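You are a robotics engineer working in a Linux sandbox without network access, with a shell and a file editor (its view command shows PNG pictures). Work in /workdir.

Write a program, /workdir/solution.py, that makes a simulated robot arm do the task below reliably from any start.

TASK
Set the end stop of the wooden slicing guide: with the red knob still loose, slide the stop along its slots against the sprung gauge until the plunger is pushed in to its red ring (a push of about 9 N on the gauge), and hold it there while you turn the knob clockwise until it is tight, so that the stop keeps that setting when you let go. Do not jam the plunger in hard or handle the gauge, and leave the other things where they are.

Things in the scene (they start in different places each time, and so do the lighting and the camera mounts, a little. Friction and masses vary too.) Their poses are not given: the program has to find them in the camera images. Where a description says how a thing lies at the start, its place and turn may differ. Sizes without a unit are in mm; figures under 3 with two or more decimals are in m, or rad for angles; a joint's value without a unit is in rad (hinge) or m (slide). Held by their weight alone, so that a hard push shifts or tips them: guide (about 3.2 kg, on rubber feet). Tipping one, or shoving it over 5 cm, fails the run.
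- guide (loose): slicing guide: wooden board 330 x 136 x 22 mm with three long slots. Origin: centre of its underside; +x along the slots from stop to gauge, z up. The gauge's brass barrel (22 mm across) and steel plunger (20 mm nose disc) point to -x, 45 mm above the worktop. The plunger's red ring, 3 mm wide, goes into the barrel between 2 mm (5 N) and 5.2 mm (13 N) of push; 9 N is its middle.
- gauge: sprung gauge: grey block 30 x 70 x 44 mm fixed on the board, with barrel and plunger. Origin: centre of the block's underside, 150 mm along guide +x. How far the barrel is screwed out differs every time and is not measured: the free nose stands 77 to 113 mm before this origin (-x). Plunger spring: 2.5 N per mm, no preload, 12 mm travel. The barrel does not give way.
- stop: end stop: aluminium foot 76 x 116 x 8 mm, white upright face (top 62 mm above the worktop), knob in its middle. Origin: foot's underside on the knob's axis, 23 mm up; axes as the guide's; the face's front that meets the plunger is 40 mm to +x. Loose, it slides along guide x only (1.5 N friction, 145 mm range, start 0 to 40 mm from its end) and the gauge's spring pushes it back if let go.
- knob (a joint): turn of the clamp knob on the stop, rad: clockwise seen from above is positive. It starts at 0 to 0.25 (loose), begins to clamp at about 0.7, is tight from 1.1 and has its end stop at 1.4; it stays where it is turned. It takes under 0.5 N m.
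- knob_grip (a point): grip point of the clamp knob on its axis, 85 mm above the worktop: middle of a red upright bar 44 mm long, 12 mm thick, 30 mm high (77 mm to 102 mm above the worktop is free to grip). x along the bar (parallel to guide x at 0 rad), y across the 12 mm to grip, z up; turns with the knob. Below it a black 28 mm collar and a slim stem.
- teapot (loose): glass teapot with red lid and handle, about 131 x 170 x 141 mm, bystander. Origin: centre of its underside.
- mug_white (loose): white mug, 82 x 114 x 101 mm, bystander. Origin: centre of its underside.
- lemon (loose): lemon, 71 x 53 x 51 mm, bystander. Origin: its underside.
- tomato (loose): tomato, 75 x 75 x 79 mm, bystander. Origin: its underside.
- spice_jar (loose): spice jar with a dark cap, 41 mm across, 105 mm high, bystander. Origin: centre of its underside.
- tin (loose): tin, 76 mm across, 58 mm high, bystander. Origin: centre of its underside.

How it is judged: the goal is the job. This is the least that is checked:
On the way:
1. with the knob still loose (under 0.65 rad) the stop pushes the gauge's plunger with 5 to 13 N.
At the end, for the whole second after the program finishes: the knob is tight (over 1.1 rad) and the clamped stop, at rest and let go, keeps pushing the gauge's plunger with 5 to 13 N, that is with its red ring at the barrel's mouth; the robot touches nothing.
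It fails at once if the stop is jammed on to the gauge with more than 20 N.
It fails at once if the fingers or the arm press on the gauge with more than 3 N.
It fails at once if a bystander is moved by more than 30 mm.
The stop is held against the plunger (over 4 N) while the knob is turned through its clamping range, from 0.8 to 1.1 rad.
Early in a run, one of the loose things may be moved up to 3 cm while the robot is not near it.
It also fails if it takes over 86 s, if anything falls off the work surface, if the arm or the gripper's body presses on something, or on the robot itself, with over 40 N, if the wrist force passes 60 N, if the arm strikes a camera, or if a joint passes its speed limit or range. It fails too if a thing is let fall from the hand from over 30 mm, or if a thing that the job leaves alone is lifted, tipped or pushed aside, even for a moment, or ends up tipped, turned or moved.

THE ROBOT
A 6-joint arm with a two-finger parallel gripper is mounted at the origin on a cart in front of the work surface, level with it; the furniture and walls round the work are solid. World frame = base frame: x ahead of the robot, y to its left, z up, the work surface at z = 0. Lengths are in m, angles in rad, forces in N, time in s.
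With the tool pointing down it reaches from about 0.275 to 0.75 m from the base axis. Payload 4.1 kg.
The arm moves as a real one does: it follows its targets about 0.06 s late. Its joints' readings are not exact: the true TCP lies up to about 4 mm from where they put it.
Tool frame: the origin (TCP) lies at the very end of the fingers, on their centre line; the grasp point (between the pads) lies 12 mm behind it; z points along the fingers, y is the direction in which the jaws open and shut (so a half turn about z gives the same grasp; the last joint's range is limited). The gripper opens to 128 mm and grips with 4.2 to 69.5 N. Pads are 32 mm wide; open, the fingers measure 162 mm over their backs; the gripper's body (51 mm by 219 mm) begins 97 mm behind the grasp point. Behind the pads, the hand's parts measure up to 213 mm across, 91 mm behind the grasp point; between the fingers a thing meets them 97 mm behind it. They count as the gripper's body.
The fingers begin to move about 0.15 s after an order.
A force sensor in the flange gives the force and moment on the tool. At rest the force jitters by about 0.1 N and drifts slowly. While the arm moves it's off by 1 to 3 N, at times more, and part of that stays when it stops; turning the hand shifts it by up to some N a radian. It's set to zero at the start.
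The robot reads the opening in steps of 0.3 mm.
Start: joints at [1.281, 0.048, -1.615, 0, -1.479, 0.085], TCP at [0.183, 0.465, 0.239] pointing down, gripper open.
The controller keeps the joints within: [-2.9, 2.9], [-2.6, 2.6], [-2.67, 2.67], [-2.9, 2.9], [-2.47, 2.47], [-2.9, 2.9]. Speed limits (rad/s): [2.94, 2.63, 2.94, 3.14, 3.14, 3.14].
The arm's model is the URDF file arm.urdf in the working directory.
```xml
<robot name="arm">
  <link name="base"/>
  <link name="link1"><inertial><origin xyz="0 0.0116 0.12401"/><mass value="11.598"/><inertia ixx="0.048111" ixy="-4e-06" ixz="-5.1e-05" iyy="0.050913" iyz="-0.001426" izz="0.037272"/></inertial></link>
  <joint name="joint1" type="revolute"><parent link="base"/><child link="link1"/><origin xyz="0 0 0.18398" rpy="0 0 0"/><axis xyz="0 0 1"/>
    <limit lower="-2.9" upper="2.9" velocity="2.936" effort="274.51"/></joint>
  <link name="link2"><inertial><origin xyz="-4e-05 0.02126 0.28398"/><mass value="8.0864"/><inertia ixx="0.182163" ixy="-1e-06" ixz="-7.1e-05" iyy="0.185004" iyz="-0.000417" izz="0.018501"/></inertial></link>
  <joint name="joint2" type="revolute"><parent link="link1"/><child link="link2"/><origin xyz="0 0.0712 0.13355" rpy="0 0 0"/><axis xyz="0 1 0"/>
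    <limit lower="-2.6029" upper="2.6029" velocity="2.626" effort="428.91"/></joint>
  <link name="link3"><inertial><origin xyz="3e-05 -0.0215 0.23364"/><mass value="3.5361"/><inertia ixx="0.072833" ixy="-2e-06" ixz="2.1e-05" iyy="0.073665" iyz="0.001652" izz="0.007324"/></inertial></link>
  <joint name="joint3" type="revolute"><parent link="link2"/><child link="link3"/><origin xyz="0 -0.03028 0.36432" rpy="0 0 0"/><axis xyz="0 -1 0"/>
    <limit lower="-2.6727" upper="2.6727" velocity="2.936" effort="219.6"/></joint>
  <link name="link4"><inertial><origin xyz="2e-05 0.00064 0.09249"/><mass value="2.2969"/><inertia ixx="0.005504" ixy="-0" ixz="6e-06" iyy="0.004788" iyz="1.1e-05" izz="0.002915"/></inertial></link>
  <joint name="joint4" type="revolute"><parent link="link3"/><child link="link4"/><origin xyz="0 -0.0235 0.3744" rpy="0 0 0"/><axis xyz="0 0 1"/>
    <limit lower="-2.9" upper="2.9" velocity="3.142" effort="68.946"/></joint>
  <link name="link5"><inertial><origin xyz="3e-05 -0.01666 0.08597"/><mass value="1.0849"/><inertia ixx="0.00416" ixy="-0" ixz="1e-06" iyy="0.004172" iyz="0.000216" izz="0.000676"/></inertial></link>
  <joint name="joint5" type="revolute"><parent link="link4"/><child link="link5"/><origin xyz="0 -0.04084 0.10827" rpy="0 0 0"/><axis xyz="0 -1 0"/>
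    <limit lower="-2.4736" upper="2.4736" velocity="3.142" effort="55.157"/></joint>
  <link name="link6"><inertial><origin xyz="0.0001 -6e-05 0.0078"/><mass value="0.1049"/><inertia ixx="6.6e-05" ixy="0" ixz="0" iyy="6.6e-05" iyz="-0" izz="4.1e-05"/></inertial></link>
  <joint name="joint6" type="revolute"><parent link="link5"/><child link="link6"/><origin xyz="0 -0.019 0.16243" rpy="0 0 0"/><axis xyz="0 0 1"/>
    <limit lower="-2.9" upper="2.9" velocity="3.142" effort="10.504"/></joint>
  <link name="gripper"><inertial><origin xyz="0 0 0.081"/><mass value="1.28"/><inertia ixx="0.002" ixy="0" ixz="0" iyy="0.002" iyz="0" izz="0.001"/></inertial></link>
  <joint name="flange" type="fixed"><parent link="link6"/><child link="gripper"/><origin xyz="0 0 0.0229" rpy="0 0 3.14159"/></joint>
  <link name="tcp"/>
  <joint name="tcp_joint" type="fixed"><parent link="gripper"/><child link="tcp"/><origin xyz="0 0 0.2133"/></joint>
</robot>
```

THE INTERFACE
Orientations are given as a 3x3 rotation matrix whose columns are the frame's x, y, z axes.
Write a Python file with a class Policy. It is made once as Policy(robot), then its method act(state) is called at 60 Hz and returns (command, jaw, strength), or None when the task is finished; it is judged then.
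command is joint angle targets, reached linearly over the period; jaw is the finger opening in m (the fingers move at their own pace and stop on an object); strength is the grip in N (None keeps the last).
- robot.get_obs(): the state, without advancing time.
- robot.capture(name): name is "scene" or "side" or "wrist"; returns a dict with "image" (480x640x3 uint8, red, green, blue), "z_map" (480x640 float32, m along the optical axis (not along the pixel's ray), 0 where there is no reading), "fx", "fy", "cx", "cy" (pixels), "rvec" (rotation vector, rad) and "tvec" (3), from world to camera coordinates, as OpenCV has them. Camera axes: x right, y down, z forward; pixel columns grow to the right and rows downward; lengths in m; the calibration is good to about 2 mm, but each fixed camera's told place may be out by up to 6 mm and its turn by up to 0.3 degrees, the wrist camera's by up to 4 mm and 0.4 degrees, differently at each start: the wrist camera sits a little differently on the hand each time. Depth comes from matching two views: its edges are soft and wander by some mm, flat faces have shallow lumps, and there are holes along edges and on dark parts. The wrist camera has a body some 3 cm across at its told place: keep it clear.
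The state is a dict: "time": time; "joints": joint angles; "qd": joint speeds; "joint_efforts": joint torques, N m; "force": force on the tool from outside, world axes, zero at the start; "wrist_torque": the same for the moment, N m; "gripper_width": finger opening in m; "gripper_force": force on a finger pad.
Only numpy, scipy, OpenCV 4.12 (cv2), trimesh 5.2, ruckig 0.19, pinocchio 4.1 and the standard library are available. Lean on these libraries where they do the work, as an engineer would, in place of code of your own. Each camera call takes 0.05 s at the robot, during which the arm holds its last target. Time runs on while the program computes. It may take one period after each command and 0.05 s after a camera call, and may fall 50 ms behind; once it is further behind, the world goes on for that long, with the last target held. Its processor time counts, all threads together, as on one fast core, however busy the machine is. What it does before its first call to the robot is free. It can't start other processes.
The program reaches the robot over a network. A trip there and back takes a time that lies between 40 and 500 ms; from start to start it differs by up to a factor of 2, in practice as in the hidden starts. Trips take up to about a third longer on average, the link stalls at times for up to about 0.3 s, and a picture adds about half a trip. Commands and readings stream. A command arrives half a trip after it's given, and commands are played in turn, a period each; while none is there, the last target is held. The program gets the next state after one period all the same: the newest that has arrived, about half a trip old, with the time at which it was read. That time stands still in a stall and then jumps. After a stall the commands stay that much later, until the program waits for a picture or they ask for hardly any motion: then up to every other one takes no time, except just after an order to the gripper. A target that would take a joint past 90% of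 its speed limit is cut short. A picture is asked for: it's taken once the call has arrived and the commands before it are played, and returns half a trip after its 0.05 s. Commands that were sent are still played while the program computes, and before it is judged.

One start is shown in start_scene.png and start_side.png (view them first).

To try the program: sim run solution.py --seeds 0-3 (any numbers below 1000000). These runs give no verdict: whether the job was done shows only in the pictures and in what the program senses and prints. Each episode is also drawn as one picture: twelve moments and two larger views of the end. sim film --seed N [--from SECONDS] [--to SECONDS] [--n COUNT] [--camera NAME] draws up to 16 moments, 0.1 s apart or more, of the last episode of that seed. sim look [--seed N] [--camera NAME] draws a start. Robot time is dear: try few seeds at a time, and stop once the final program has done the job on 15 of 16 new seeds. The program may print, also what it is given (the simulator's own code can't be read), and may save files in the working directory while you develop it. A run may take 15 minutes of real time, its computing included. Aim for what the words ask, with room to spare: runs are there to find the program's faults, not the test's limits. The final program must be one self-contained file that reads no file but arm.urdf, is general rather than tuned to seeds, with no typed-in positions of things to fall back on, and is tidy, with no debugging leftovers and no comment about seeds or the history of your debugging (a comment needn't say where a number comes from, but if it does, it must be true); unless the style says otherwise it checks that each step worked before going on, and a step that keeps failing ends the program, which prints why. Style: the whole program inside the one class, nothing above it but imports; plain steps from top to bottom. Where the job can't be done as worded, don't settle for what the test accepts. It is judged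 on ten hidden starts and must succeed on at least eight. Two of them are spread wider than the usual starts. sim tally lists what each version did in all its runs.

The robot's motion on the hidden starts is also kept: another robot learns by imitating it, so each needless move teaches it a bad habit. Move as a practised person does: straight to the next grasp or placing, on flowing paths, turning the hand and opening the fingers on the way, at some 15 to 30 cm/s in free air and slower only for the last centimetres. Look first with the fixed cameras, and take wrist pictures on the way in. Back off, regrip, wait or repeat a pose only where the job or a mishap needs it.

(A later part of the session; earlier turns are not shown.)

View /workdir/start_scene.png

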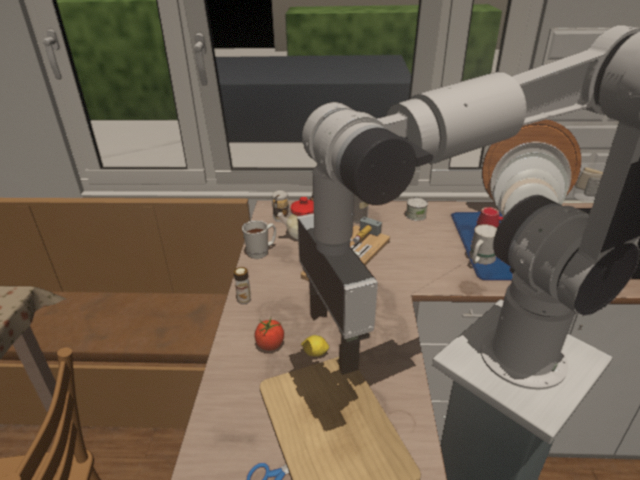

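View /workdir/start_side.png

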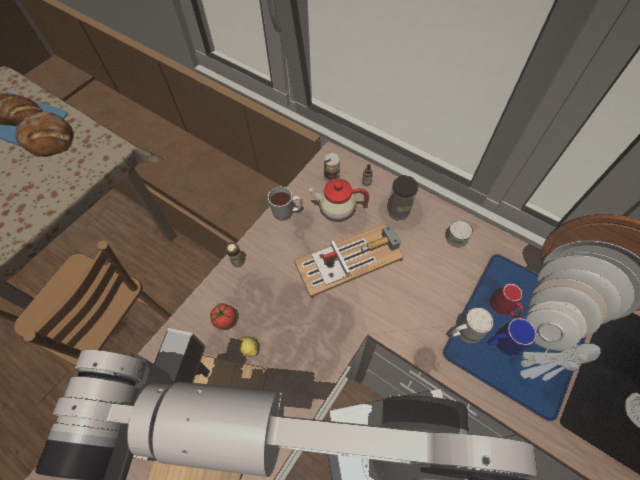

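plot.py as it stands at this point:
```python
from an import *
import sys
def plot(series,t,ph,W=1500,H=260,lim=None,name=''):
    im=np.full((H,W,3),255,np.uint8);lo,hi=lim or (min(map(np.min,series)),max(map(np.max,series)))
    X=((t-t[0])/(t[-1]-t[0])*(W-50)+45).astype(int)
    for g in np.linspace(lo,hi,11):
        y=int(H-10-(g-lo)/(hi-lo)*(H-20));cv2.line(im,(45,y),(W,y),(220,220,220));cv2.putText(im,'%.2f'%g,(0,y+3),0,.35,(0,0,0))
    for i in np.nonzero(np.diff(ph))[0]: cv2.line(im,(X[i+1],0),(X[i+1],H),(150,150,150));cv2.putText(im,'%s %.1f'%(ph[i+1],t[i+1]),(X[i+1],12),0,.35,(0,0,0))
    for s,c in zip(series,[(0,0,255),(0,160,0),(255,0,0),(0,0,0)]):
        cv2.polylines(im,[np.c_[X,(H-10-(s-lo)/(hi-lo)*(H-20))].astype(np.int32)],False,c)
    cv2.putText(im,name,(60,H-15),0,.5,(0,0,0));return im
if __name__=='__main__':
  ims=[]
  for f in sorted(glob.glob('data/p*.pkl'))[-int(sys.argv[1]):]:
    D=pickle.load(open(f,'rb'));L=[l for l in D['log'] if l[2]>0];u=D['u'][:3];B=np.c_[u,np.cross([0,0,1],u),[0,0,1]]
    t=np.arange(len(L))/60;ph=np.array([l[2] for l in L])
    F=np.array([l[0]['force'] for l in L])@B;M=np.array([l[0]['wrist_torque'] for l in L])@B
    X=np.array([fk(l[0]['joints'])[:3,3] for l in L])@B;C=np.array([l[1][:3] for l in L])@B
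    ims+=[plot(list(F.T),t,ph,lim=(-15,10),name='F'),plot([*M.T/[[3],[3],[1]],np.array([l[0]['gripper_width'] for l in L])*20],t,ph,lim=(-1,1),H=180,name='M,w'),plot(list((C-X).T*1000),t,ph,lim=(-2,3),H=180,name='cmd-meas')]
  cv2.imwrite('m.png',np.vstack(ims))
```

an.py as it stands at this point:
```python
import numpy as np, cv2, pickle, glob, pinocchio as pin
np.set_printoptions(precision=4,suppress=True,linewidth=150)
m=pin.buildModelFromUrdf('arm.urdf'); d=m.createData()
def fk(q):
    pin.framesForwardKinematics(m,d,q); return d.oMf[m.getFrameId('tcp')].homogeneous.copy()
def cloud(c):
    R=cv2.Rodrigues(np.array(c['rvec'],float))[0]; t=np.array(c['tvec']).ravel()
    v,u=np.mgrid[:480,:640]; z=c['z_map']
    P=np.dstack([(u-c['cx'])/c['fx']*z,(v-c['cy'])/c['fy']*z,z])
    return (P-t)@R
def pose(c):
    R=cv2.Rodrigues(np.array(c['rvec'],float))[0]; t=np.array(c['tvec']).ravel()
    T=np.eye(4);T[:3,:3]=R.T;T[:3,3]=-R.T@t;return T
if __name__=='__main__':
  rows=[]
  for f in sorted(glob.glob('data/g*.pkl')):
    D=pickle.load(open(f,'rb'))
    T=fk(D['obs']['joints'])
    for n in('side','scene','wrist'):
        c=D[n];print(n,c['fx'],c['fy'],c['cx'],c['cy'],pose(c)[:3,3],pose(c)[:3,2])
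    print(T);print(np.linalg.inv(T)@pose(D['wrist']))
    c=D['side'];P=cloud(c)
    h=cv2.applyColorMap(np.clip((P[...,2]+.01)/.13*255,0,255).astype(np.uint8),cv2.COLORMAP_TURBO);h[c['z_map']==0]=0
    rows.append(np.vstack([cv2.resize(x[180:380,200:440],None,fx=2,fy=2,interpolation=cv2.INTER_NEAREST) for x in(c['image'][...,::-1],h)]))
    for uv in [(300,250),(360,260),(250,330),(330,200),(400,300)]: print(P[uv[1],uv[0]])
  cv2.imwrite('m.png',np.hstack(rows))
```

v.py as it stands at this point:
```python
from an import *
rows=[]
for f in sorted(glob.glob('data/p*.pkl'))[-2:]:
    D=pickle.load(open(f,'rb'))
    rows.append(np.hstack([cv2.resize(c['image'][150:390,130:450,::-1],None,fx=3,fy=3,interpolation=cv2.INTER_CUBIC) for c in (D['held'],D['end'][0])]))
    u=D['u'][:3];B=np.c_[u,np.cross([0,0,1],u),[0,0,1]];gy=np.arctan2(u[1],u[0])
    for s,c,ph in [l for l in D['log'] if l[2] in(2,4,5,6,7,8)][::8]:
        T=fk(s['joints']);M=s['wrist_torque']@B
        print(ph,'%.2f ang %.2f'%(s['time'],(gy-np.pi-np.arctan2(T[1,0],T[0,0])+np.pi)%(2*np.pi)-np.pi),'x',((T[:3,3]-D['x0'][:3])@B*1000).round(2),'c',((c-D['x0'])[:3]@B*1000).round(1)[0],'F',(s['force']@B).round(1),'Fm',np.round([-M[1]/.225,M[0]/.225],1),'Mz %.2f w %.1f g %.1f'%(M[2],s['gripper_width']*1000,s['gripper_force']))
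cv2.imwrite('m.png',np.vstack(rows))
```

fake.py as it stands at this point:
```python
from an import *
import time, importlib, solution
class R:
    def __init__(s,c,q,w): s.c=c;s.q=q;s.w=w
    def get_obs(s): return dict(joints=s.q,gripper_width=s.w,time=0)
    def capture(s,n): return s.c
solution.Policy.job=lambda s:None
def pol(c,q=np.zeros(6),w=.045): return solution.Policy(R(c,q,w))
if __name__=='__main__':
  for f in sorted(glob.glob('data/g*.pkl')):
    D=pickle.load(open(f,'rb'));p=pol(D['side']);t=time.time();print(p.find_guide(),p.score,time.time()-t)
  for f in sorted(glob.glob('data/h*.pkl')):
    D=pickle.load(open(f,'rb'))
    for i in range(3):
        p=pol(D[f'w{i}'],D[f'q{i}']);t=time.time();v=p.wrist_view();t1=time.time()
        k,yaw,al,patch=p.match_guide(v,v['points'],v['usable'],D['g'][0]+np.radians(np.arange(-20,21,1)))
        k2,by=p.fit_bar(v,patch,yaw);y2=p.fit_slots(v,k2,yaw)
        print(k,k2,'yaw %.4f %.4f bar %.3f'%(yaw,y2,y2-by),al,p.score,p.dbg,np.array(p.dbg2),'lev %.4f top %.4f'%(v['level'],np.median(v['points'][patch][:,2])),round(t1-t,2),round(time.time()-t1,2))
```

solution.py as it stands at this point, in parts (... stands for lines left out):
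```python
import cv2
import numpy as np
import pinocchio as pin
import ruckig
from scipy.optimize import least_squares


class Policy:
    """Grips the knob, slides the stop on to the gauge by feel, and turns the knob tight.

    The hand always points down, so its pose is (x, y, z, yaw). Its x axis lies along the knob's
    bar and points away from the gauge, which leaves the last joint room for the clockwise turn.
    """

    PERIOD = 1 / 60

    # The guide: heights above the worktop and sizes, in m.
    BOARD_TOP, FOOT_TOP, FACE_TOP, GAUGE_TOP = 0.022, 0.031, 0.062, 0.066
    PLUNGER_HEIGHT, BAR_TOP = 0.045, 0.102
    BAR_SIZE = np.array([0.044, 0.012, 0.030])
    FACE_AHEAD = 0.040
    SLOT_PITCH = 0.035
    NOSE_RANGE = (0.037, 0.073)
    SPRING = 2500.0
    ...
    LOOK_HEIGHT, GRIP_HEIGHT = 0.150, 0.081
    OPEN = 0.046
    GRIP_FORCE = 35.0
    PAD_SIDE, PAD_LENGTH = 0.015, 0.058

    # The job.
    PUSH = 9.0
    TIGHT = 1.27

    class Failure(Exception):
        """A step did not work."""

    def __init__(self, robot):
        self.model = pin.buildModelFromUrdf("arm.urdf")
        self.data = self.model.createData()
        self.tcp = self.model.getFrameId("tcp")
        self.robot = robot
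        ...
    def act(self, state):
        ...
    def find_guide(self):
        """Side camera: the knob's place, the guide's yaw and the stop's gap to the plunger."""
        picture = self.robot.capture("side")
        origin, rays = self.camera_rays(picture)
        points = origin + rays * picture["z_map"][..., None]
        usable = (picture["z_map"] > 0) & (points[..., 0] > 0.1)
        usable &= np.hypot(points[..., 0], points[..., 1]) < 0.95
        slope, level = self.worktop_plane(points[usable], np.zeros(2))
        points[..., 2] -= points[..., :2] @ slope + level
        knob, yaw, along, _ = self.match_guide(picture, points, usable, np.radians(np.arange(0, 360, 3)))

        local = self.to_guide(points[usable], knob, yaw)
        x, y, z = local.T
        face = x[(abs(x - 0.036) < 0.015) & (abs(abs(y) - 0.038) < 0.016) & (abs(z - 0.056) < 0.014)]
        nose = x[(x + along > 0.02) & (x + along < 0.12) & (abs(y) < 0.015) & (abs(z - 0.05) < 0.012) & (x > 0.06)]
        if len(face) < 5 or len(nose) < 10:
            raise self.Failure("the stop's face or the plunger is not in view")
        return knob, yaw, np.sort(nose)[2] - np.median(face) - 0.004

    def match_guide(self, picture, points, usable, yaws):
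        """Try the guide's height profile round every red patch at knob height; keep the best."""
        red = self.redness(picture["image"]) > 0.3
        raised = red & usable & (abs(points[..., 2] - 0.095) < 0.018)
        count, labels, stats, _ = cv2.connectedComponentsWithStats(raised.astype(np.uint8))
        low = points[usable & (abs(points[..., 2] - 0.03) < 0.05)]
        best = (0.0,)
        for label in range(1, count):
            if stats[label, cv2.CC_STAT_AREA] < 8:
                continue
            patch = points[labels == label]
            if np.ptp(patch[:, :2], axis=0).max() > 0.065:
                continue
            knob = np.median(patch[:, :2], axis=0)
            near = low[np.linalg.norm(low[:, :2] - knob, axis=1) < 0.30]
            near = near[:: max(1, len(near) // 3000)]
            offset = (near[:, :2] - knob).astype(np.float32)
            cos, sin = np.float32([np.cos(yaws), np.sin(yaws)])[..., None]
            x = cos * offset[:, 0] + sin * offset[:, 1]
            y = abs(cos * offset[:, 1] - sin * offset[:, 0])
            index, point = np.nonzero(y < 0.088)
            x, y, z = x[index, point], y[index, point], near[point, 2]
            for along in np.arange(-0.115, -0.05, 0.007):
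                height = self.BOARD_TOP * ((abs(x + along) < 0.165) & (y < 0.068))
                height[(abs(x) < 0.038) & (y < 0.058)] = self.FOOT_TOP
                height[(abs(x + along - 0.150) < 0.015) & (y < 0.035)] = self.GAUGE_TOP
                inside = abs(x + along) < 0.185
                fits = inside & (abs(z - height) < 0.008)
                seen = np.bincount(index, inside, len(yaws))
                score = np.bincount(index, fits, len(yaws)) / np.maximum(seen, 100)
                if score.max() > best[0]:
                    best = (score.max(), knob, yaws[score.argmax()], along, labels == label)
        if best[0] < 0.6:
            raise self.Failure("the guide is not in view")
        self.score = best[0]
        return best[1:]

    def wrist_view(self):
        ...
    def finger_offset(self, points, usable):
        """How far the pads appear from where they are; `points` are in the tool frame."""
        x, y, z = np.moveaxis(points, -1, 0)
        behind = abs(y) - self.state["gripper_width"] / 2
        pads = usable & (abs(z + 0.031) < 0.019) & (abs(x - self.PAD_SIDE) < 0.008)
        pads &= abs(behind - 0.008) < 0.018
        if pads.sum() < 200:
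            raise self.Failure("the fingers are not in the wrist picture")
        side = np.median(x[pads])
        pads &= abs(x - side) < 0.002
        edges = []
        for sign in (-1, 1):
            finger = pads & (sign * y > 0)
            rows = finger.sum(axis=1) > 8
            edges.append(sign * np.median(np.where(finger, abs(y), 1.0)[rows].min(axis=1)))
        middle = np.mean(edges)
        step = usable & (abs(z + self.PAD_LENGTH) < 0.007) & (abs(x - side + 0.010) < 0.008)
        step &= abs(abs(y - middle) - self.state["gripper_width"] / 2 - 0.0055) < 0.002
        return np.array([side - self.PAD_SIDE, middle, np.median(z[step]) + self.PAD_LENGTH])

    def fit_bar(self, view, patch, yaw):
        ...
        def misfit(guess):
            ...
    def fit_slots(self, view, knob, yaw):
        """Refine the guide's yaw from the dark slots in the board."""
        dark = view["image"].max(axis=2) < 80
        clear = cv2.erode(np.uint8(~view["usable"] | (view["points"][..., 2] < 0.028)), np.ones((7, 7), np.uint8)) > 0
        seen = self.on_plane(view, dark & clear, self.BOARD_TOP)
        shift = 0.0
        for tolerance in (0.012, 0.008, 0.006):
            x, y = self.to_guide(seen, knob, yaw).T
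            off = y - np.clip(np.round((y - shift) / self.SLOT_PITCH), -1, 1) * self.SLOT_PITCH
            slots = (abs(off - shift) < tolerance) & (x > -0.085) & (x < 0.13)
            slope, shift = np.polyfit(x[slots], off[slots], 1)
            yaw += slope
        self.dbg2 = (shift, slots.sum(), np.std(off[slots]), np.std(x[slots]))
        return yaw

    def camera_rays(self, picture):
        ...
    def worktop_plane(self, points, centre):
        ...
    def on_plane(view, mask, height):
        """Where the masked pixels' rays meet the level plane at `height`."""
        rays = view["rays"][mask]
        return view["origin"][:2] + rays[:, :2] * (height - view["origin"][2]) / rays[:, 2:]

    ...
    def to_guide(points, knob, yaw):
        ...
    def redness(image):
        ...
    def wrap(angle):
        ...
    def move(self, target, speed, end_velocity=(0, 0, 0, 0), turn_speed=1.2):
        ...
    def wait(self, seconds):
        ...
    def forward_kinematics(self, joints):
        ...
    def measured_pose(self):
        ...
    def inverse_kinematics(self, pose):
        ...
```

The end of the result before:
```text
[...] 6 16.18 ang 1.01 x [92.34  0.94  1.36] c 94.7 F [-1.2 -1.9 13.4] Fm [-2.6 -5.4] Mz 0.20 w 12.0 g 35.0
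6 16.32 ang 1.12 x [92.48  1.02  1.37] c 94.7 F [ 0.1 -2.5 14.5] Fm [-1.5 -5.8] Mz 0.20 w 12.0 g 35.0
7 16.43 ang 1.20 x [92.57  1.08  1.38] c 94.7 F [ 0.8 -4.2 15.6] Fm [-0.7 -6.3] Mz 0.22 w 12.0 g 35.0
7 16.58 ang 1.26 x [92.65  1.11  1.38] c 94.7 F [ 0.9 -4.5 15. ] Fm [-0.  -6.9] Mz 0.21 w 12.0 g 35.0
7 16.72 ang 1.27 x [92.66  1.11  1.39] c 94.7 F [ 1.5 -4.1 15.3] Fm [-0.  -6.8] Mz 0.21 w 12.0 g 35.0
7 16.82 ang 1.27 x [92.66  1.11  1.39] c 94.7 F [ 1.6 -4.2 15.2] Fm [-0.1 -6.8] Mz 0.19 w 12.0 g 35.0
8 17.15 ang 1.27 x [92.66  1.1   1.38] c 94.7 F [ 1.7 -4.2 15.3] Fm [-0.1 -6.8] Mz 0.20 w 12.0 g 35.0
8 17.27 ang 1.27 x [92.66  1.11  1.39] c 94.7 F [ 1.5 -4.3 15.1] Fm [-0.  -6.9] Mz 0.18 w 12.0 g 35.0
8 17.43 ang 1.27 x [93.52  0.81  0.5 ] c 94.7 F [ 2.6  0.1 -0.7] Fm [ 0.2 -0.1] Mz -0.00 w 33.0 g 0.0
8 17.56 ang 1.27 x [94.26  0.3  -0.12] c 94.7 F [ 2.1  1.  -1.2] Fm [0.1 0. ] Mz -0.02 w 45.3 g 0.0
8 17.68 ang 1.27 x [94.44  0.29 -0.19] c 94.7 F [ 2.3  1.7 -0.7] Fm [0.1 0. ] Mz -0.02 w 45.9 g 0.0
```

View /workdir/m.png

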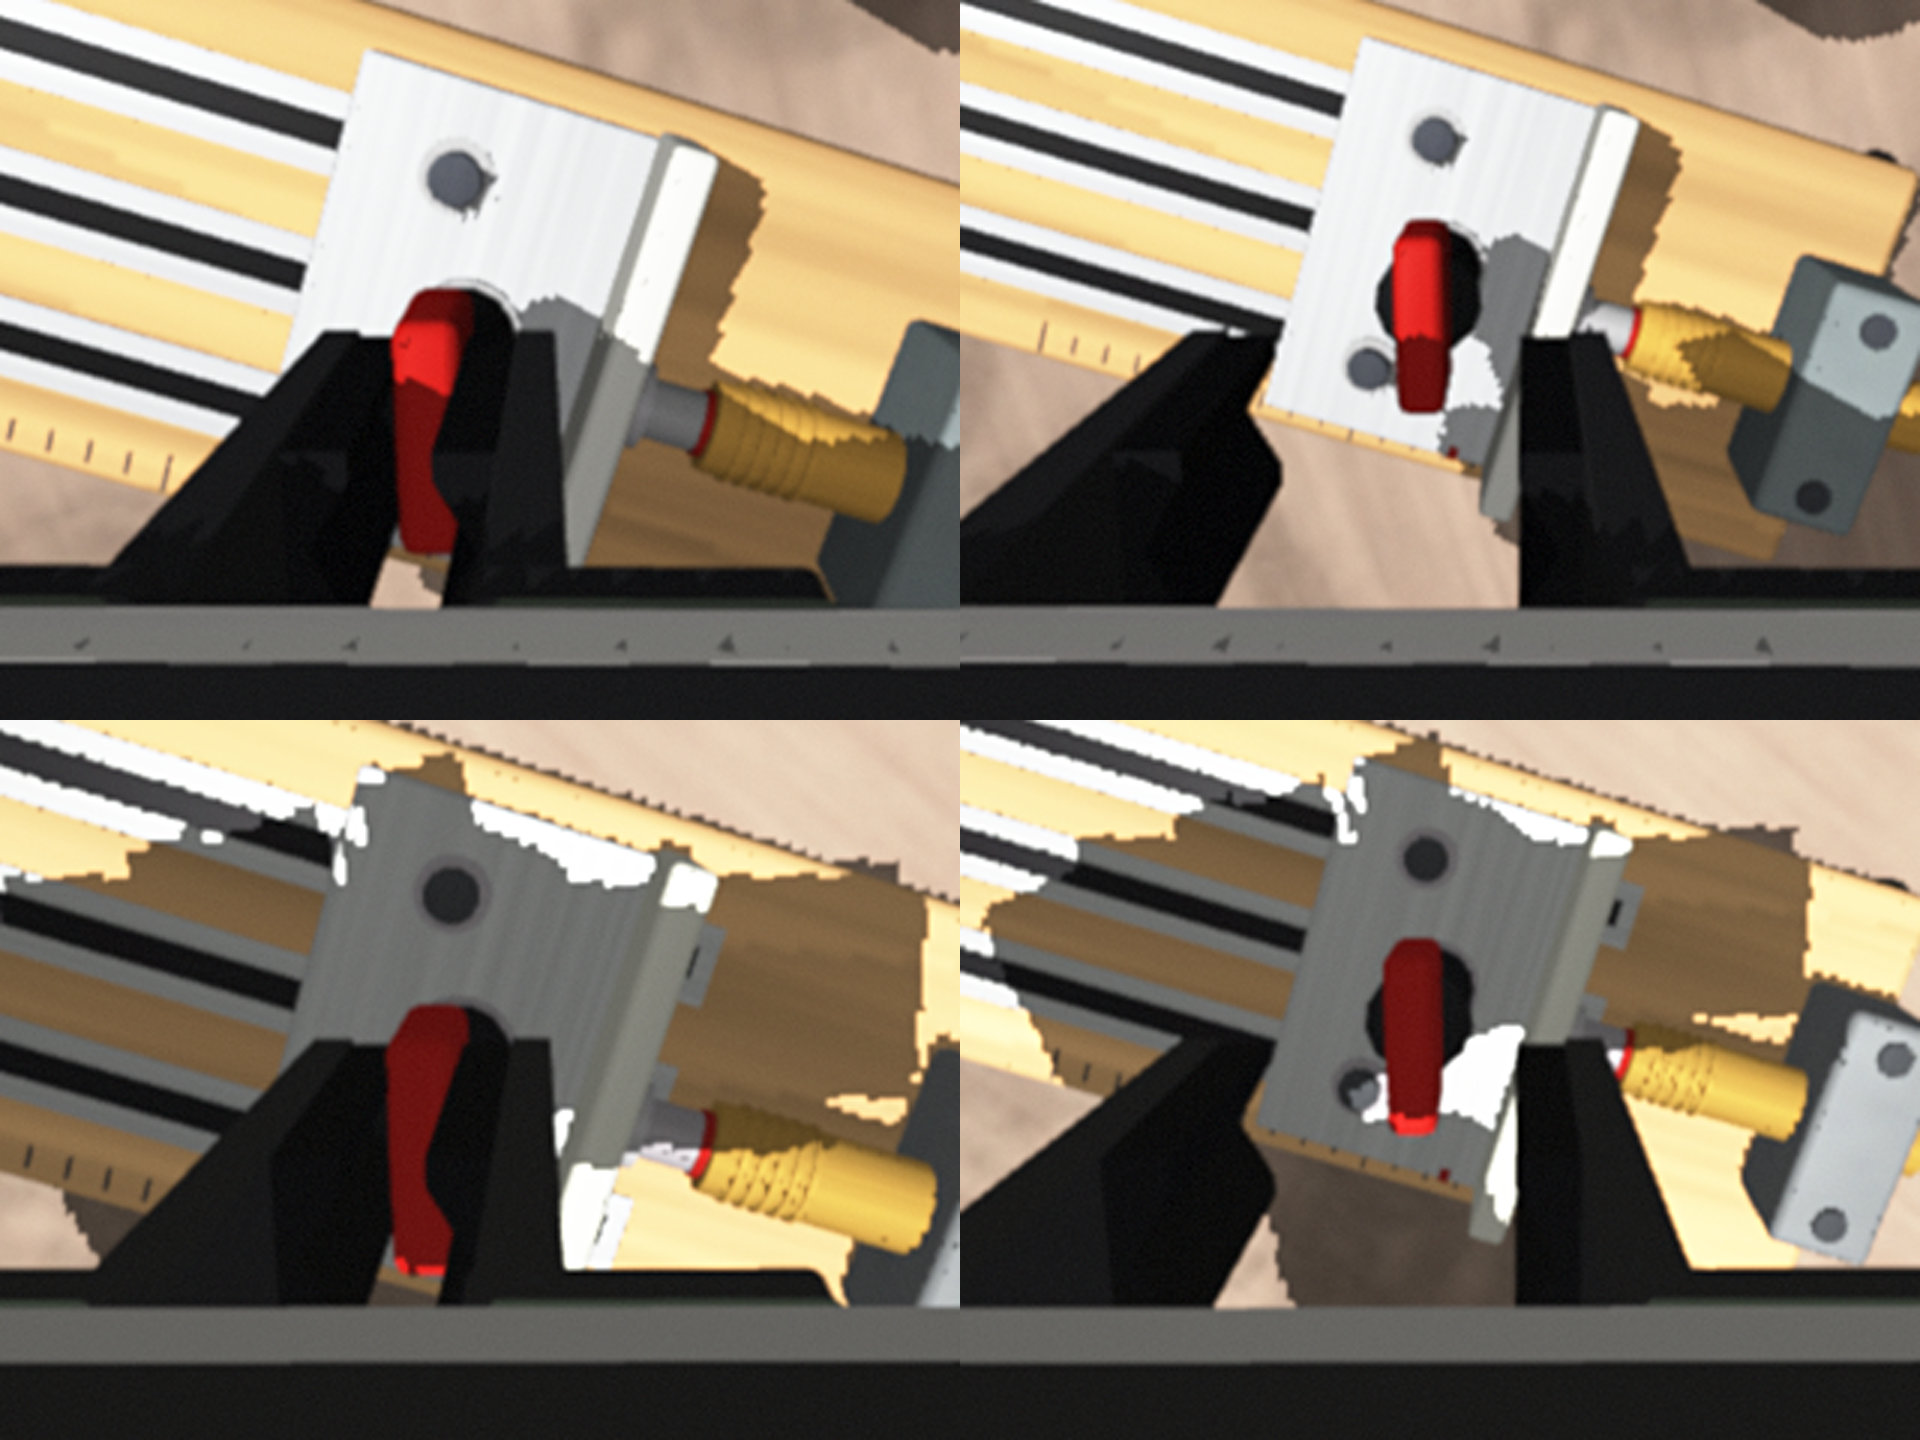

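```bash
cd /workdir; cp solution.py v0.py; cat > solution.py <<'E'
import cv2
import numpy as np
import pinocchio as pin
import ruckig
from scipy.optimize import least_squares


class Policy:
    """Grips the knob, slides the stop on to the gauge by feel, and turns the knob tight.

    The hand always points down, so its pose is (x, y, z, yaw). Lengths are in m, angles in rad,
    forces in N. The steps are generators that yield once per control period.
    """

    PERIOD = 1 / 60
    ATTEMPTS = 3

    # The guide. Heights are above the worktop.
    BOARD_TOP, FOOT_TOP, PLUNGER_TOP, GAUGE_TOP, BAR_TOP = 0.022, 0.031, 0.052, 0.066, 0.102
    BAR_SIZE = np.array([0.044, 0.012, 0.030])
    SLOT_PITCH = 0.035
    SPRING = 2500.0
    RING_GONE = 0.0052  # the push at which the red ring disappears into the barrel

    # The hand.
    LOOK_HEIGHT, GRIP_HEIGHT, CLEAR_HEIGHT = 0.150, 0.082, 0.135
    LOOK_JAW, CLEAR_JAW = 0.090, 0.034
    GRIP_FORCE = 35.0
    PAD_SIDE, PAD_LENGTH = 0.0146, 0.058  # the pad's side and upper end, from the TCP
    LEVER = 0.225  # from the force sensor to the middle of the grip

    # The job.
    PUSH = 9.0
    LOOSE, TIGHT = 0.25, 1.27
    CREEP_GAP, CREEP_SPEED = 0.012, 0.012
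    OVERLOAD = 35.0

    class Failure(Exception):
        """A step did not work."""

    def __init__(self, robot):
        self.model = pin.buildModelFromUrdf("arm.urdf")
        self.data = self.model.createData()
        self.tcp = self.model.getFrameId("tcp")
        self.robot = robot
        self.state = robot.get_obs()
        self.fresh = True
        self.joints = np.array(self.state["joints"])
        self.pose = self.measured_pose()
        self.jaw = self.LOOK_JAW
        self.steps = self.job()

    def act(self, state):
        self.fresh = state["time"] > self.state["time"]
        self.state = state
        try:
            next(self.steps)
        except StopIteration:
            return None
        except self.Failure as why:
            print(f"Gave up: {why}.")
            return None
        self.joints = self.inverse_kinematics(self.pose)
        return self.joints, self.jaw, self.GRIP_FORCE

    # ------------------------------------------------------------------ the job

    def job(self):
        self.learn_camera_mount()
        self.find_guide()
        yield from self.go_over_knob()
        for attempt in range(1, self.ATTEMPTS + 1):
            try:
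                self.look_at_knob()
                yield from self.grip_knob()
                yield from self.loosen_if_clamped()
                yield from self.slide_near_gauge()
                yield from self.press_plunger()
                yield from self.tighten_knob()
                yield from self.let_go()
                self.check_setting()
                return
            except self.Failure as why:
                print(f"Attempt {attempt}: {why}.")
                yield from self.let_go()
        raise self.Failure(f"the stop is not set after {self.ATTEMPTS} attempts")

    def learn_camera_mount(self):
        """With the arm still at rest, note where the wrist camera is said to sit on the hand."""
        picture = self.robot.capture("wrist")
        self.mount = self.forward_kinematics(self.state["joints"]).inverse() * self.camera_pose(picture)
        self.mount_errors = []
        self.measure_mount_error(picture)

    def find_guide(self):
        """From a fixed camera: the knob, the guide's yaw, and the stop's gap to the plunger."""
        for name in ("side", "side", "scene"):
            view = self.fixed_view(name)
            try:
                self.knob, self.guide_yaw, _ = self.match_guide(
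                    view, np.radians(np.arange(0, 360, 3)), np.arange(-0.120, -0.045, 0.008))
                self.gap = self.measure_gap(view)
                return
            except self.Failure as why:
                print(f"The {name} camera: {why}.")
        raise self.Failure("the fixed cameras do not find the guide")

    def go_over_knob(self):
        """Of the two ways to hold the bar, take the nearer that leaves the last joint room."""
        swing = np.arctan2(self.knob[1], self.knob[0]) - np.arctan2(self.pose[1], self.pose[0])
        turns = (self.guide_yaw - self.pose[3]) % np.pi + np.pi * np.arange(-2, 2)
        last_joint = self.joints[5] + swing - turns
        turn = min(turns[(last_joint > -2.4) & (last_joint < 1.0)], key=abs)
        self.hand_offset = self.pose[3] + turn - self.guide_yaw
        yield from self.glide([*self.knob, self.LOOK_HEIGHT, self.hand_yaw(0.0)], 0.28, 0.6)

    def look_at_knob(self):
        """From the wrist: where the knob now is, how it is turned, and the way the slots run."""
        view = self.wrist_view()
        knob, yaw, patch = self.match_guide(
            view, self.guide_yaw + np.radians(np.arange(-24, 25, 1.5)), np.arange(-0.120, 0.045, 0.008))
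        self.knob, bar_yaw = self.fit_bar(view, patch)
        self.guide_yaw = self.fit_slots(view, yaw)
        self.knob_angle = np.clip(self.angle_of_bar(bar_yaw), 0.02, 1.38)
        self.worktop = view["level"]

    def grip_knob(self):
        target = np.array([*self.knob, self.worktop + self.GRIP_HEIGHT, self.hand_yaw(self.knob_angle)])
        above = target + [0, 0, (self.pose[2] - target[2]) / 2, 0]
        self.jaw = self.CLEAR_JAW + 0.010
        start_force = self.state["force"][2]
        for _ in self.glide(target, 0.15, 0.3, via=above):
            if self.state["force"][2] - start_force > 12:
                raise self.Failure("the fingers met something on the way down")
            yield
        self.force_zero, self.moment_zero = self.state["force"], self.state["wrist_torque"]
        self.jaw = 0.0
        yield from self.wait_until(lambda: self.state["gripper_force"] > 0.8 * self.GRIP_FORCE,
                                   "the fingers did not close on the knob")
        self.check_hold()
        self.touch = self.travel() + self.gap

    def loosen_if_clamped(self):
        if self.knob_angle > 0.5:
            yield from self.turn_knob(self.LOOSE, hold=None)

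    def slide_near_gauge(self):
        """Bring the stop briskly to just short of the plunger, ending at creeping speed."""
        distance = self.touch - self.CREEP_GAP - self.travel()
        end_speed = self.CREEP_SPEED if distance > 0.005 else 0.0
        for step in np.diff(self.profile(distance, 0.15, 0.3, end_speed)):
            self.slide(step)
            yield
            if distance > 0 and self.load()[0] > 7:
                return

    def press_plunger(self):
        """Creep on until the plunger is in by the wanted push.

        The load before contact is the slide's friction. What comes on top of it places the point
        of contact, and the push follows from the travel past that point.
        """
        places, loads, contacts = [self.travel()], [self.load()[0]], []
        friction, push, settled = 1.5, 0.0, 0
        limit = self.touch + 0.030
        for _ in range(round(10 / self.PERIOD)):
            place, load = self.travel(), self.load()[0]
            if place > places[-1]:
                places.append(place)
                loads.append(load)
                free = np.array(loads)[abs(place - 0.005 - np.array(places)) < 0.003]
                if not contacts and len(free) > 3:
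                    friction = np.clip(np.median(free), 0.0, 4.0)
                if load > friction + 2.5:
                    contacts.append(place - (load - friction) / self.SPRING)
            if contacts:
                self.touch = np.median(contacts[-20:])
                push = self.SPRING * (place - self.touch)
            if place > limit:
                raise self.Failure("the stop did not meet the plunger")
            settled = settled + self.fresh if abs(push - self.PUSH) < 0.7 else 0
            if settled >= 6:
                self.hold = self.PUSH + friction / 2
                return
            speed = np.clip(0.0014 * (self.PUSH - push), -self.CREEP_SPEED, self.CREEP_SPEED)
            lead = self.pose[:2] @ self.ahead() - place
            if not self.fresh or lead > (self.PUSH - push) / self.SPRING + 0.005:
                speed = min(speed, 0.0) * self.fresh
            self.slide(speed * self.PERIOD)
            yield
        raise self.Failure("the push on the plunger did not settle")

    def tighten_knob(self):
        yield from self.turn_knob(self.TIGHT, hold=self.hold)
        yield from self.wait_until(lambda: abs(self.wrap(self.measured_pose()[3] - self.pose[3])) < 0.03,
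                                   "the knob did not turn all the way")

    def let_go(self):
        if self.jaw == 0.0:
            self.gap = self.touch - self.travel() if self.state["gripper_force"] > 1 else self.gap
            self.jaw = self.CLEAR_JAW
            yield from self.wait_until(lambda: self.state["gripper_width"] > 0.022, "the fingers did not open")
        height = max(self.pose[2], self.CLEAR_HEIGHT)
        yield from self.glide([*self.pose[:2], height, self.pose[3]], 0.2, 0.6)

    def check_setting(self):
        """With the hand off: the knob must stand tight and the ring at the barrel's mouth."""
        view = self.wrist_view()
        near = np.linalg.norm(view["points"][..., :2] - self.pose[:2], axis=2) < 0.035
        self.knob, bar_yaw = self.fit_bar(view, near & self.red_at_knob_height(view))
        angle = self.angle_of_bar(bar_yaw)
        push = self.SPRING * (self.RING_GONE - self.ring_showing(view))
        if angle < 1.14:
            raise self.Failure(f"the knob stands at only {angle:.2f} rad")
        if not 5.5 < push < 12.5:
            raise self.Failure(f"the ring shows a push of {push:.1f} N")
        print(f"Set: the knob stands at {angle:.2f} rad and the ring shows a push of {push:.1f} N.")

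    # ------------------------------------------------------------------ feeling

    def ahead(self):
        """The way along the slots towards the gauge."""
        return np.array([np.cos(self.guide_yaw), np.sin(self.guide_yaw)])

    def travel(self):
        """The hand's measured place along the slots."""
        return self.measured_pose()[:2] @ self.ahead()

    def load(self):
        """The hand's force on the knob: ahead, to the left and upwards.

        The level parts come from the wrist moment, which motion disturbs far less than the force.
        """
        moment = self.state["wrist_torque"] - self.moment_zero
        level = np.array([moment[1], -moment[0]]) / self.LEVER
        x, y = self.ahead()
        return np.array([level @ [x, y], level @ [-y, x], self.force_zero[2] - self.state["force"][2]])

    def check_hold(self):
        if abs(self.state["gripper_width"] - self.BAR_SIZE[1]) > 0.003:
            raise self.Failure("the bar is not flat between the fingers")
        load = self.load()
        if np.linalg.norm(load) > self.OVERLOAD or load[0] > 17:
            raise self.Failure("the load on the knob is too high")

    def slide(self, step):
        """Step along the slots, giving way to sideways and vertical load."""
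        self.check_hold()
        _, left, up = -0.0003 * self.PERIOD * self.fresh * self.load()
        x, y = self.ahead()
        self.pose = self.pose + [step * x - left * y, step * y + left * x, up, 0]

    def turn_knob(self, angle, hold):
        """Turn the knob to `angle`, keeping up a force of `hold` towards the gauge if given."""
        for step in np.diff(self.profile(angle - self.knob_angle, 1.1, 3.0)):
            shortfall = 0.0 if hold is None else (hold - self.load()[0]) * self.fresh
            self.slide(0.0005 * shortfall * self.PERIOD)
            self.knob_angle += step
            self.pose[3] = self.hand_yaw(self.knob_angle)
            yield
            if abs(self.state["wrist_torque"][2] - self.moment_zero[2]) > 1.5:
                raise self.Failure("the knob will not turn")

    # ------------------------------------------------------------------ seeing

    def fixed_view(self, name):
        """A fixed camera's picture, levelled by the worktop."""
        picture = self.robot.capture(name)
        return self.levelled_view(picture, self.camera_pose(picture), np.zeros(3))

    def wrist_view(self):
        """A wrist picture, placed by the fingers in it and levelled by the worktop."""
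        picture = self.robot.capture("wrist")
        self.measure_mount_error(picture)
        hand = self.camera_pose(picture) * self.mount.inverse()
        mount = pin.SE3(self.mount.rotation, self.mount.translation - np.mean(self.mount_errors, axis=0))
        return self.levelled_view(picture, hand * mount, hand.translation)

    def levelled_view(self, picture, camera, pivot):
        """World rays and points, tilted about `pivot` and shifted to put the worktop at z = 0."""
        rays, depth = self.pixel_rays(picture), picture["z_map"]
        sample = (rays[::4, ::4] * depth[::4, ::4, None])[depth[::4, ::4] > 0]
        sample = sample @ camera.rotation.T + camera.translation
        sample = sample[self.in_workspace(sample) & (abs(sample[:, 2]) < 0.015)]
        if len(sample) < 100:
            raise self.Failure("the worktop is not in view")
        terms = np.c_[sample[:, :2] - pivot[:2], np.ones(len(sample))]
        plane = np.zeros(3)
        for tolerance in (0.012, 0.006, 0.004):
            flat = abs(sample[:, 2] - terms @ plane) < tolerance
            plane = np.linalg.lstsq(terms[flat], sample[flat, 2], rcond=None)[0]
        upright = pin.exp3(np.array([-plane[1], plane[0], 0.0]))
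        turn = upright @ camera.rotation
        eye = pivot + upright @ (camera.translation - pivot) - [0, 0, plane[2]]
        rays = cv2.transform(rays, turn)
        points = np.float32(eye) + rays * depth[..., None]
        return dict(picture, eye=eye, turn=turn, rays=rays, points=points, level=plane[2],
                    usable=(depth > 0) & self.in_workspace(points), red=self.is_red(picture["image"]))

    def measure_mount_error(self, picture):
        """Note how far the pads appear from their known place in the tool frame."""
        depth = picture["z_map"]
        rows, columns = np.nonzero((depth > 0.11) & (depth < 0.22))
        points = self.pixel_rays(picture)[rows, columns] * depth[rows, columns, None]
        x, y, z = (points @ self.mount.rotation.T + self.mount.translation).T
        half = self.robot.get_obs()["gripper_width"] / 2
        side = (abs(z + 0.031) < 0.019) & (abs(x - self.PAD_SIDE) < 0.008) & (abs(abs(y) - half - 0.008) < 0.016)
        if min((side & (y > 0)).sum(), (side & (y < 0)).sum()) < 100:
            raise self.Failure("the fingers are not in the wrist picture")
        error_x = np.median(x[side]) - self.PAD_SIDE
        side &= abs(x - error_x - self.PAD_SIDE) < 0.002
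        edges = []
        for sign in (-1, 1):
            finger = side & (sign * y > 0)
            inner = np.full(len(depth), np.inf)
            np.minimum.at(inner, rows[finger], abs(y[finger]))
            edges.append(sign * np.median(inner[np.bincount(rows[finger], minlength=len(depth)) > 8]))
        error_y = np.mean(edges)
        upper_end = (abs(z + self.PAD_LENGTH) < 0.007) & (abs(x - error_x - 0.005) < 0.007)
        upper_end &= abs(abs(y - error_y) - half - 0.0055) < 0.002
        self.mount_errors.append([error_x, error_y, np.median(z[upper_end]) + self.PAD_LENGTH])

    def red_at_knob_height(self, view):
        return view["red"] & view["usable"] & (abs(view["points"][..., 2] - 0.095) < 0.018)

    def match_guide(self, view, yaws, places):
        """Try the guide's heights round every red patch that could be the knob; keep the best.

        `places` are the knob's possible places along the board. Gives the knob, yaw and patch.
        """
        count, labels, stats, _ = cv2.connectedComponentsWithStats(np.uint8(self.red_at_knob_height(view)))
        points = view["points"]
        low = points[view["usable"] & (abs(points[..., 2] - 0.03) < 0.05)]
        cos, sin = np.float32([np.cos(yaws), np.sin(yaws)])[..., None]
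        best_score, best = 0.6, None
        for label in 1 + np.flatnonzero(stats[1:, cv2.CC_STAT_AREA] >= 8):
            patch = labels == label
            red = points[patch][:, :2]
            if not 0.018 < np.ptp(red, axis=0).max() < 0.065:
                continue
            knob = np.median(red, axis=0)
            near = low[abs(low[:, :2] - knob).max(axis=1) < 0.30]
            near = near[:: 1 + len(near) // 3000]
            dx, dy = (near[:, :2] - knob).T
            x, y = cos * dx + sin * dy, abs(cos * dy - sin * dx)
            which, point = np.nonzero(y < 0.088)
            x, y, z = x[which, point], y[which, point], near[point, 2]
            for place in np.float32(places):
                height = self.BOARD_TOP * ((abs(x + place) < 0.165) & (y < 0.068))
                height[(abs(x) < 0.038) & (y < 0.058)] = self.FOOT_TOP
                height[(abs(x + place - 0.150) < 0.015) & (y < 0.035)] = self.GAUGE_TOP
                inside = abs(x + place) < 0.185
                fitting = np.bincount(which, inside & (abs(z - height) < 0.008), len(yaws))
                score = fitting / np.maximum(np.bincount(which, inside, len(yaws)), 100)
                if score.max() > best_score:
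                    best_score, best = score.max(), (np.float64(knob), yaws[score.argmax()], patch)
        if best is None:
            raise self.Failure("the guide is not in view")
        return best

    def measure_gap(self, view):
        """The distance from the stop's face to the plunger's nose."""
        points = view["points"][view["usable"]]
        (x, y), z = self.along_guide(points[:, :2], self.guide_yaw), points[:, 2]
        face = x[(abs(x - 0.036) < 0.015) & (abs(abs(y) - 0.038) < 0.016) & (abs(z - 0.056) < 0.014)]
        plunger = x[(x > 0.065) & (x < 0.24) & (abs(y) < 0.018) & (abs(z - 0.048) < 0.014)]
        if len(face) < 5 or len(plunger) < 10:
            raise self.Failure("the stop's face or the plunger is not in view")
        return np.sort(plunger)[2] - np.median(face) - 0.006

    def fit_bar(self, view, patch):
        """Fit the bar's outline to the red pixels round `patch`. Gives its centre and yaw."""
        red = view["red"] & (cv2.dilate(np.uint8(patch), np.ones((19, 19), np.uint8)) > 0)
        if red.sum() < 300:
            raise self.Failure("the knob is not in view")
        seen = self.on_plane(view, red, self.BAR_TOP)
        areas = abs(view["rays"][red][:, 2]) ** -3
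        centre, spread = np.average(seen, axis=0, weights=areas), np.cov(seen.T, aweights=areas)
        heading = 0.5 * np.arctan2(2 * spread[0, 1], spread[0, 0] - spread[1, 1])
        box = self.BAR_SIZE * [[a, b, c] for a in (-0.5, 0.5) for b in (-0.5, 0.5) for c in (-1, 0)]
        eye = view["eye"]

        def misfit(guess):
            corners = box @ pin.exp3(np.array([0, 0, guess[2]])).T + [*guess[:2], self.BAR_TOP]
            outline = eye[:2] + (corners[:, :2] - eye[:2]) * (eye[2] - self.BAR_TOP) / (eye[2] - corners[:, 2:])
            m = cv2.moments(cv2.convexHull(np.float32(1000 * (outline - centre))))
            turn = self.wrap(np.arctan2(2 * m["mu11"], m["mu20"] - m["mu02"]) - 2 * heading)
            return [m["m10"] / m["m00"], m["m01"] / m["m00"], 10 * turn]

        start = np.array([*centre, heading]) - 1
        fit = start + least_squares(lambda change: misfit(start + change), np.ones(3), diff_step=1e-4).x
        return fit[:2], fit[2]

    def fit_slots(self, view, yaw):
        """Refine the guide's yaw from the dark slots in the board."""
        grey = cv2.cvtColor(view["image"], cv2.COLOR_RGB2GRAY)
        dark = grey < 0.45 * cv2.morphologyEx(grey, cv2.MORPH_CLOSE, np.ones((15, 15), np.uint8))
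        on_board = ~view["usable"] | (abs(view["points"][..., 2] - self.BOARD_TOP) < 0.006)
        seen = self.on_plane(view, dark & (cv2.erode(np.uint8(on_board), np.ones((5, 5), np.uint8)) > 0), self.BOARD_TOP)
        shift = 0.0
        for tolerance in (0.012, 0.008, 0.006):
            x, y = self.along_guide(seen, yaw)
            off = y - np.clip(np.round(y / self.SLOT_PITCH), -1, 1) * self.SLOT_PITCH
            slots = (abs(off - shift) < tolerance) & (abs(x) < 0.18)
            if slots.sum() < 100:
                raise self.Failure("the slots are not in view")
            slope, shift = np.polyfit(x[slots], off[slots], 1)
            yaw += slope
        return yaw

    def ring_showing(self, view):
        """The length from the start of the red ring to the brass, along the plunger's top."""
        step = 0.0001
        x, y = np.meshgrid(np.arange(0.047, 0.075, step), np.linspace(-0.002, 0.002, 7))
        cos, sin = self.ahead()
        strip = np.dstack([self.knob[0] + cos * x - sin * y, self.knob[1] + sin * x + cos * y,
                           np.full(x.shape, self.PLUNGER_TOP)])
        u, v, w = np.moveaxis(np.float32((strip - view["eye"]) @ view["turn"]), -1, 0)
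        colours = cv2.remap(np.float32(view["image"]), np.float32(view["fx"] * u / w + view["cx"]),
                            np.float32(view["fy"] * v / w + view["cy"]), cv2.INTER_LINEAR)
        red, green, blue = colours.mean(axis=0).T
        # Steel is grey; the ring and the brass both lack blue, and only the brass has much green.
        warm, yellow = red - blue, green - blue
        if np.median(yellow[-50:]) < 15:
            raise self.Failure("the barrel is not in view")
        mouth = np.flatnonzero(yellow < 0.5 * np.median(yellow[-80:]))[-1]
        ring = np.flatnonzero(warm[:mouth + 1] < 0.5 * warm[mouth])[-1]
        return step * (mouth - ring)

    def angle_of_bar(self, bar_yaw):
        """The knob's clockwise turn; the bar looks the same after half a turn."""
        return (self.guide_yaw - bar_yaw + np.pi / 4) % np.pi - np.pi / 4

    def along_guide(self, places, yaw):
        """World places as distances from the knob, along and across a guide at `yaw`."""
        return np.array([[np.cos(yaw), np.sin(yaw)], [-np.sin(yaw), np.cos(yaw)]]) @ (places - self.knob).T

    @staticmethod
    def camera_pose(picture):
        return pin.SE3(pin.exp3(np.ravel(picture["rvec"])), np.ravel(picture["tvec"])).inverse()

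    @staticmethod
    def pixel_rays(picture):
        """Every pixel's ray per unit of depth, in the camera's axes."""
        rays = np.ones((*picture["z_map"].shape, 3), np.float32)
        rays[..., 0] = (np.arange(rays.shape[1]) - picture["cx"]) / picture["fx"]
        rays[..., 1] = (np.arange(rays.shape[0])[:, None] - picture["cy"]) / picture["fy"]
        return rays

    @staticmethod
    def on_plane(view, mask, height):
        """Where the masked pixels' rays meet the level plane at `height`."""
        rays = view["rays"][mask]
        return view["eye"][:2] + rays[:, :2] * (height - view["eye"][2]) / rays[:, 2:]

    @staticmethod
    def in_workspace(points):
        return (points[..., 0] > 0.1) & (points[..., 0] ** 2 + points[..., 1] ** 2 < 0.95 ** 2)

    @staticmethod
    def is_red(image):
        red, green = np.float32(image[..., 0]), np.float32(image[..., 1])
        return red - green > 0.3 * (red + green + 20)

    @staticmethod
    def wrap(angle):
        return (angle + np.pi) % (2 * np.pi) - np.pi

    # ------------------------------------------------------------------ moving

    def hand_yaw(self, knob_angle):
        return self.guide_yaw + self.hand_offset - knob_angle

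    def profile(self, distance, speed, acceleration, end_speed=0.0):
        """A jerk-limited run from rest at 0 to `distance`, sampled once per period."""
        request, run = ruckig.InputParameter(1), ruckig.Trajectory(1)
        request.current_position, request.target_position = [0.0], [distance]
        request.target_velocity, request.max_velocity = [end_speed], [speed]
        request.max_acceleration, request.max_jerk = [acceleration], [6 * acceleration]
        ruckig.Ruckig(1).calculate(request, run)
        times = np.arange(0, run.duration + self.PERIOD, self.PERIOD)
        return np.array([run.at_time(time)[0][0] for time in times])

    def glide(self, target, speed, acceleration, via=None):
        """Carry the hand to `target`, straight or on a curve that bends towards `via`."""
        start, target = self.pose, np.array(target)
        via = (start + target) / 2 if via is None else via
        length = max(np.linalg.norm((target - start)[:3]), 0.15 * abs(target[3] - start[3]), 1e-4)
        for share in self.profile(length, speed, acceleration)[1:] / length:
            self.pose = (1 - share) ** 2 * start + 2 * share * (1 - share) * via + share ** 2 * target
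            yield

    def wait_until(self, done, otherwise):
        for _ in range(round(2.5 / self.PERIOD)):
            if done():
                return
            yield
        raise self.Failure(otherwise)

    def forward_kinematics(self, joints):
        pin.framesForwardKinematics(self.model, self.data, np.asarray(joints))
        return self.data.oMf[self.tcp].copy()

    def measured_pose(self):
        hand = self.forward_kinematics(self.state["joints"])
        return np.array([*hand.translation, np.arctan2(hand.rotation[1, 0], hand.rotation[0, 0])])

    def inverse_kinematics(self, pose):
        cos, sin = np.cos(pose[3]), np.sin(pose[3])
        turn = np.array([[cos, sin, 0], [sin, -cos, 0], [0, 0, -1]])
        joints = self.joints.copy()
        for _ in range(3):
            hand = self.forward_kinematics(joints)
            error = np.r_[pose[:3] - hand.translation, pin.log3(turn @ hand.rotation.T)]
            jacobian = pin.computeFrameJacobian(self.model, self.data, joints, self.tcp, pin.LOCAL_WORLD_ALIGNED)
            joints += np.linalg.solve(jacobian, error)
        return joints
E
cat > devtail.txt <<'E'


import pickle, time, inspect
Base = Policy
class Rec:
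    def __init__(s, r, D): s.r = r; s.D = D
    def get_obs(s): return s.r.get_obs()
    def capture(s, n):
        c = s.r.capture(n); s.D['pics'].append((n, c, s.r.get_obs())); return c
class Policy(Base):
    def __init__(s, r):
        s.D = {'pics': [], 'log': [], 'ev': []}; s.ph = 0
        super().__init__(Rec(r, s.D))
    def note(s, name):
        s.D['ev'].append((name, s.state['time'], {k: np.copy(v) for k, v in vars(s).items() if k in ('knob','guide_yaw','gap','touch','hold','knob_angle','worktop','mount_errors','pose')}, s.measured_pose()))
    def act(s, st):
        r = super().act(st)
        g = s.steps.gi_yieldfrom
        ph = g.__name__ if g else 'end'
        if ph != s.ph: s.note(ph)
        s.ph = ph
        s.D['log'].append((st, s.pose.copy(), ph))
        if r is None:
            name = f'data/r{time.time_ns()}.pkl'; pickle.dump(s.D, open(name, 'wb'))
            E = {e[0]: e for e in s.D['ev'][::-1]}
            try:
                a, b, c, d = (E[k][2] for k in ('go_over_knob', 'grip_knob', 'slide_near_gauge', 'tighten_knob'))
                print(name, 'knob', a['knob'].round(3), 'yaw %.2f moved %.1f mm %.3f rad angle %.2f' % (a['guide_yaw'], 1000*np.linalg.norm(a['knob']-b['knob']), b['guide_yaw']-a['guide_yaw'], b['knob_angle']),
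                  'gap %.1f err %.1f' % (1000*a['gap'], 1000*(c['touch']-d['touch'])), 'fric %.1f' % (2*(d['hold']-s.PUSH)))
            except KeyError: pass
        return r
E
cat > rd.sh <<'E'
cat solution.py devtail.txt > dev.py; sim run dev.py --seeds $1 | grep -v drawn
E
cat > plot2.py <<'E'
from plot import *
ims=[]
for f in sorted(glob.glob('data/r*.pkl'))[-int(sys.argv[1]):]:
    D=pickle.load(open(f,'rb'));L=[l for l in D['log'] if l[2]!='go_over_knob'];gy=D['ev'][-1][2]['guide_yaw'];u=np.array([np.cos(gy),np.sin(gy),0]);B=np.c_[u,np.cross([0,0,1],u),[0,0,1]]
    t=np.arange(len(L))/60;names=[l[2] for l in L];ph=np.cumsum([0]+[a!=b for a,b in zip(names,names[1:])])
    F=np.array([l[0]['force'] for l in L])@B;M=np.array([l[0]['wrist_torque'] for l in L])@B
    X=np.array([fk(l[0]['joints'])[:3,3] for l in L])@B;C=np.array([l[1][:3] for l in L])@B
    touch=D['ev'][-1][2].get('touch',0)
    ims+=[plot([M[:,1]/.225,-M[:,0]/.225,-F[:,2],(X[:,0]-touch)*2500],t,ph,lim=(-15,15),name=f),plot(list((C-X).T*1000),t,ph,lim=(-5,5),H=130,name='cmd-meas')]
cv2.imwrite('m.png',np.vstack(ims))
E
cat > off.py <<'E'
from an import *
import solution,time
class R:
    def __init__(s,seq): s.seq=list(seq);s.o=s.seq[0][1]
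    def get_obs(s): return s.o
    def capture(s,n): c,s.o=s.seq.pop(0);return c
if __name__=='__main__':
  for f in sorted(glob.glob('data/p*.pkl')):
    D=pickle.load(open(f,'rb'));p=solution.Policy(R([D[k] for k in('b2','a','b0','b1','b2','end')]))
    p.learn_camera_mount();p.guide_yaw=np.arctan2(D['u'][1],D['u'][0])
    for i in range(4):
        t=time.time();p.look_at_knob();print(p.knob,p.guide_yaw%(2*np.pi),p.knob_angle,p.worktop,time.time()-t)
    p.pose=D['log'][-1][1];p.check_setting();print(np.array(p.mount_errors)*1000)
  for f in sorted(glob.glob('data/g*.pkl')):
    D=pickle.load(open(f,'rb'))
    for n in('side','scene'):
        p=solution.Policy(R([(D[n],D['obs'])]*3));t=time.time()
        try:p.find_guide();print(n,p.knob,p.guide_yaw,p.gap,time.time()-t)
        except p.Failure as e:print(e)
E
OMP_NUM_THREADS=1 OPENBLAS_NUM_THREADS=1 python off.py
```

```text
[0.6118 0.2798] 4.915258916070373 0.052881483934140716 -0.002335430493983213 0.24799799919128418
[0.6128 0.2803] 4.919001969339851 0.07390940932073709 -0.0023386589891872737 0.14232945442199707
[0.6118 0.28  ] 4.91764086892375 0.051805971359825564 -0.0023266832518474647 0.16766571998596191
[0.6118 0.2795] 4.916090853833293 0.05892503186058384 -0.0023791429400905387 0.13343524932861328
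Set: the knob stands at 1.28 rad and the ring shows a push of 8.5 N.
[[-2.1648  0.6117  0.9367]
 [-2.2391  0.2384  1.0588]
 [-2.0911  0.3637  1.0119]
 [-2.0324  0.3628  1.0081]
 [-2.1648  0.6117  0.9367]
 [-2.1133  0.7594  0.9282]]
[0.5362 0.1662] 4.299580441158163 0.21189319768593418 -0.0014459652316242966 0.09174394607543945
[0.5374 0.1655] 4.303792856574966 0.2274855204683317 -0.001466557882965086 0.06733107566833496
[0.5368 0.1667] 4.304911435016578 0.2056640241013601 -0.0015019242681642328 0.07849311828613281
[0.5365 0.1662] 4.304449482764763 0.22084259433828457 -0.0015043479403413227 0.1114645004272461
Set: the knob stands at 1.28 rad and the ring shows a push of 6.5 N.
[[ 1.1082 -0.0894 -1.8702]
 [ 0.9653 -0.1106 -1.8872]
 [ 1.0055 -0.0631 -1.9425]
 [ 1.0942  1.1207 -2.0129]
 [ 1.1082 -0.0894 -1.8702]
 [ 0.9913 -0.0962 -2.0032]]
side [0.5946 0.1101] 4.5553093477052 0.06303558374187887 0.15436267852783203
The side camera: the guide is not in view.
The side camera: the guide is not in view.
The scene camera: the guide is not in view.
the fixed cameras do not find the guide
side [0.6005 0.2753] 4.9218284906240095 0.12369638225501495 0.09143280982971191
The side camera: the stop's face or the plunger is not in view.
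The side camera: the stop's face or the plunger is not in view.
The scene camera: the stop's face or the plunger is not in view.
the fixed cameras do not find the guide
side [0.5194 0.1695] 4.293509959906051 0.0891703629589706 0.12832951545715332
The side camera: the guide is not in view.
The side camera: the guide is not in view.
The scene camera: the guide is not in view.
the fixed cameras do not find the guide
side [0.3856 0.1857] 5.497787143782138 0.10302828629847485 0.12982702255249023
The side camera: the guide is not in view.
The side camera: the guide is not in view.
The scene camera: the guide is not in view.
the fixed cameras do not find the guide
```

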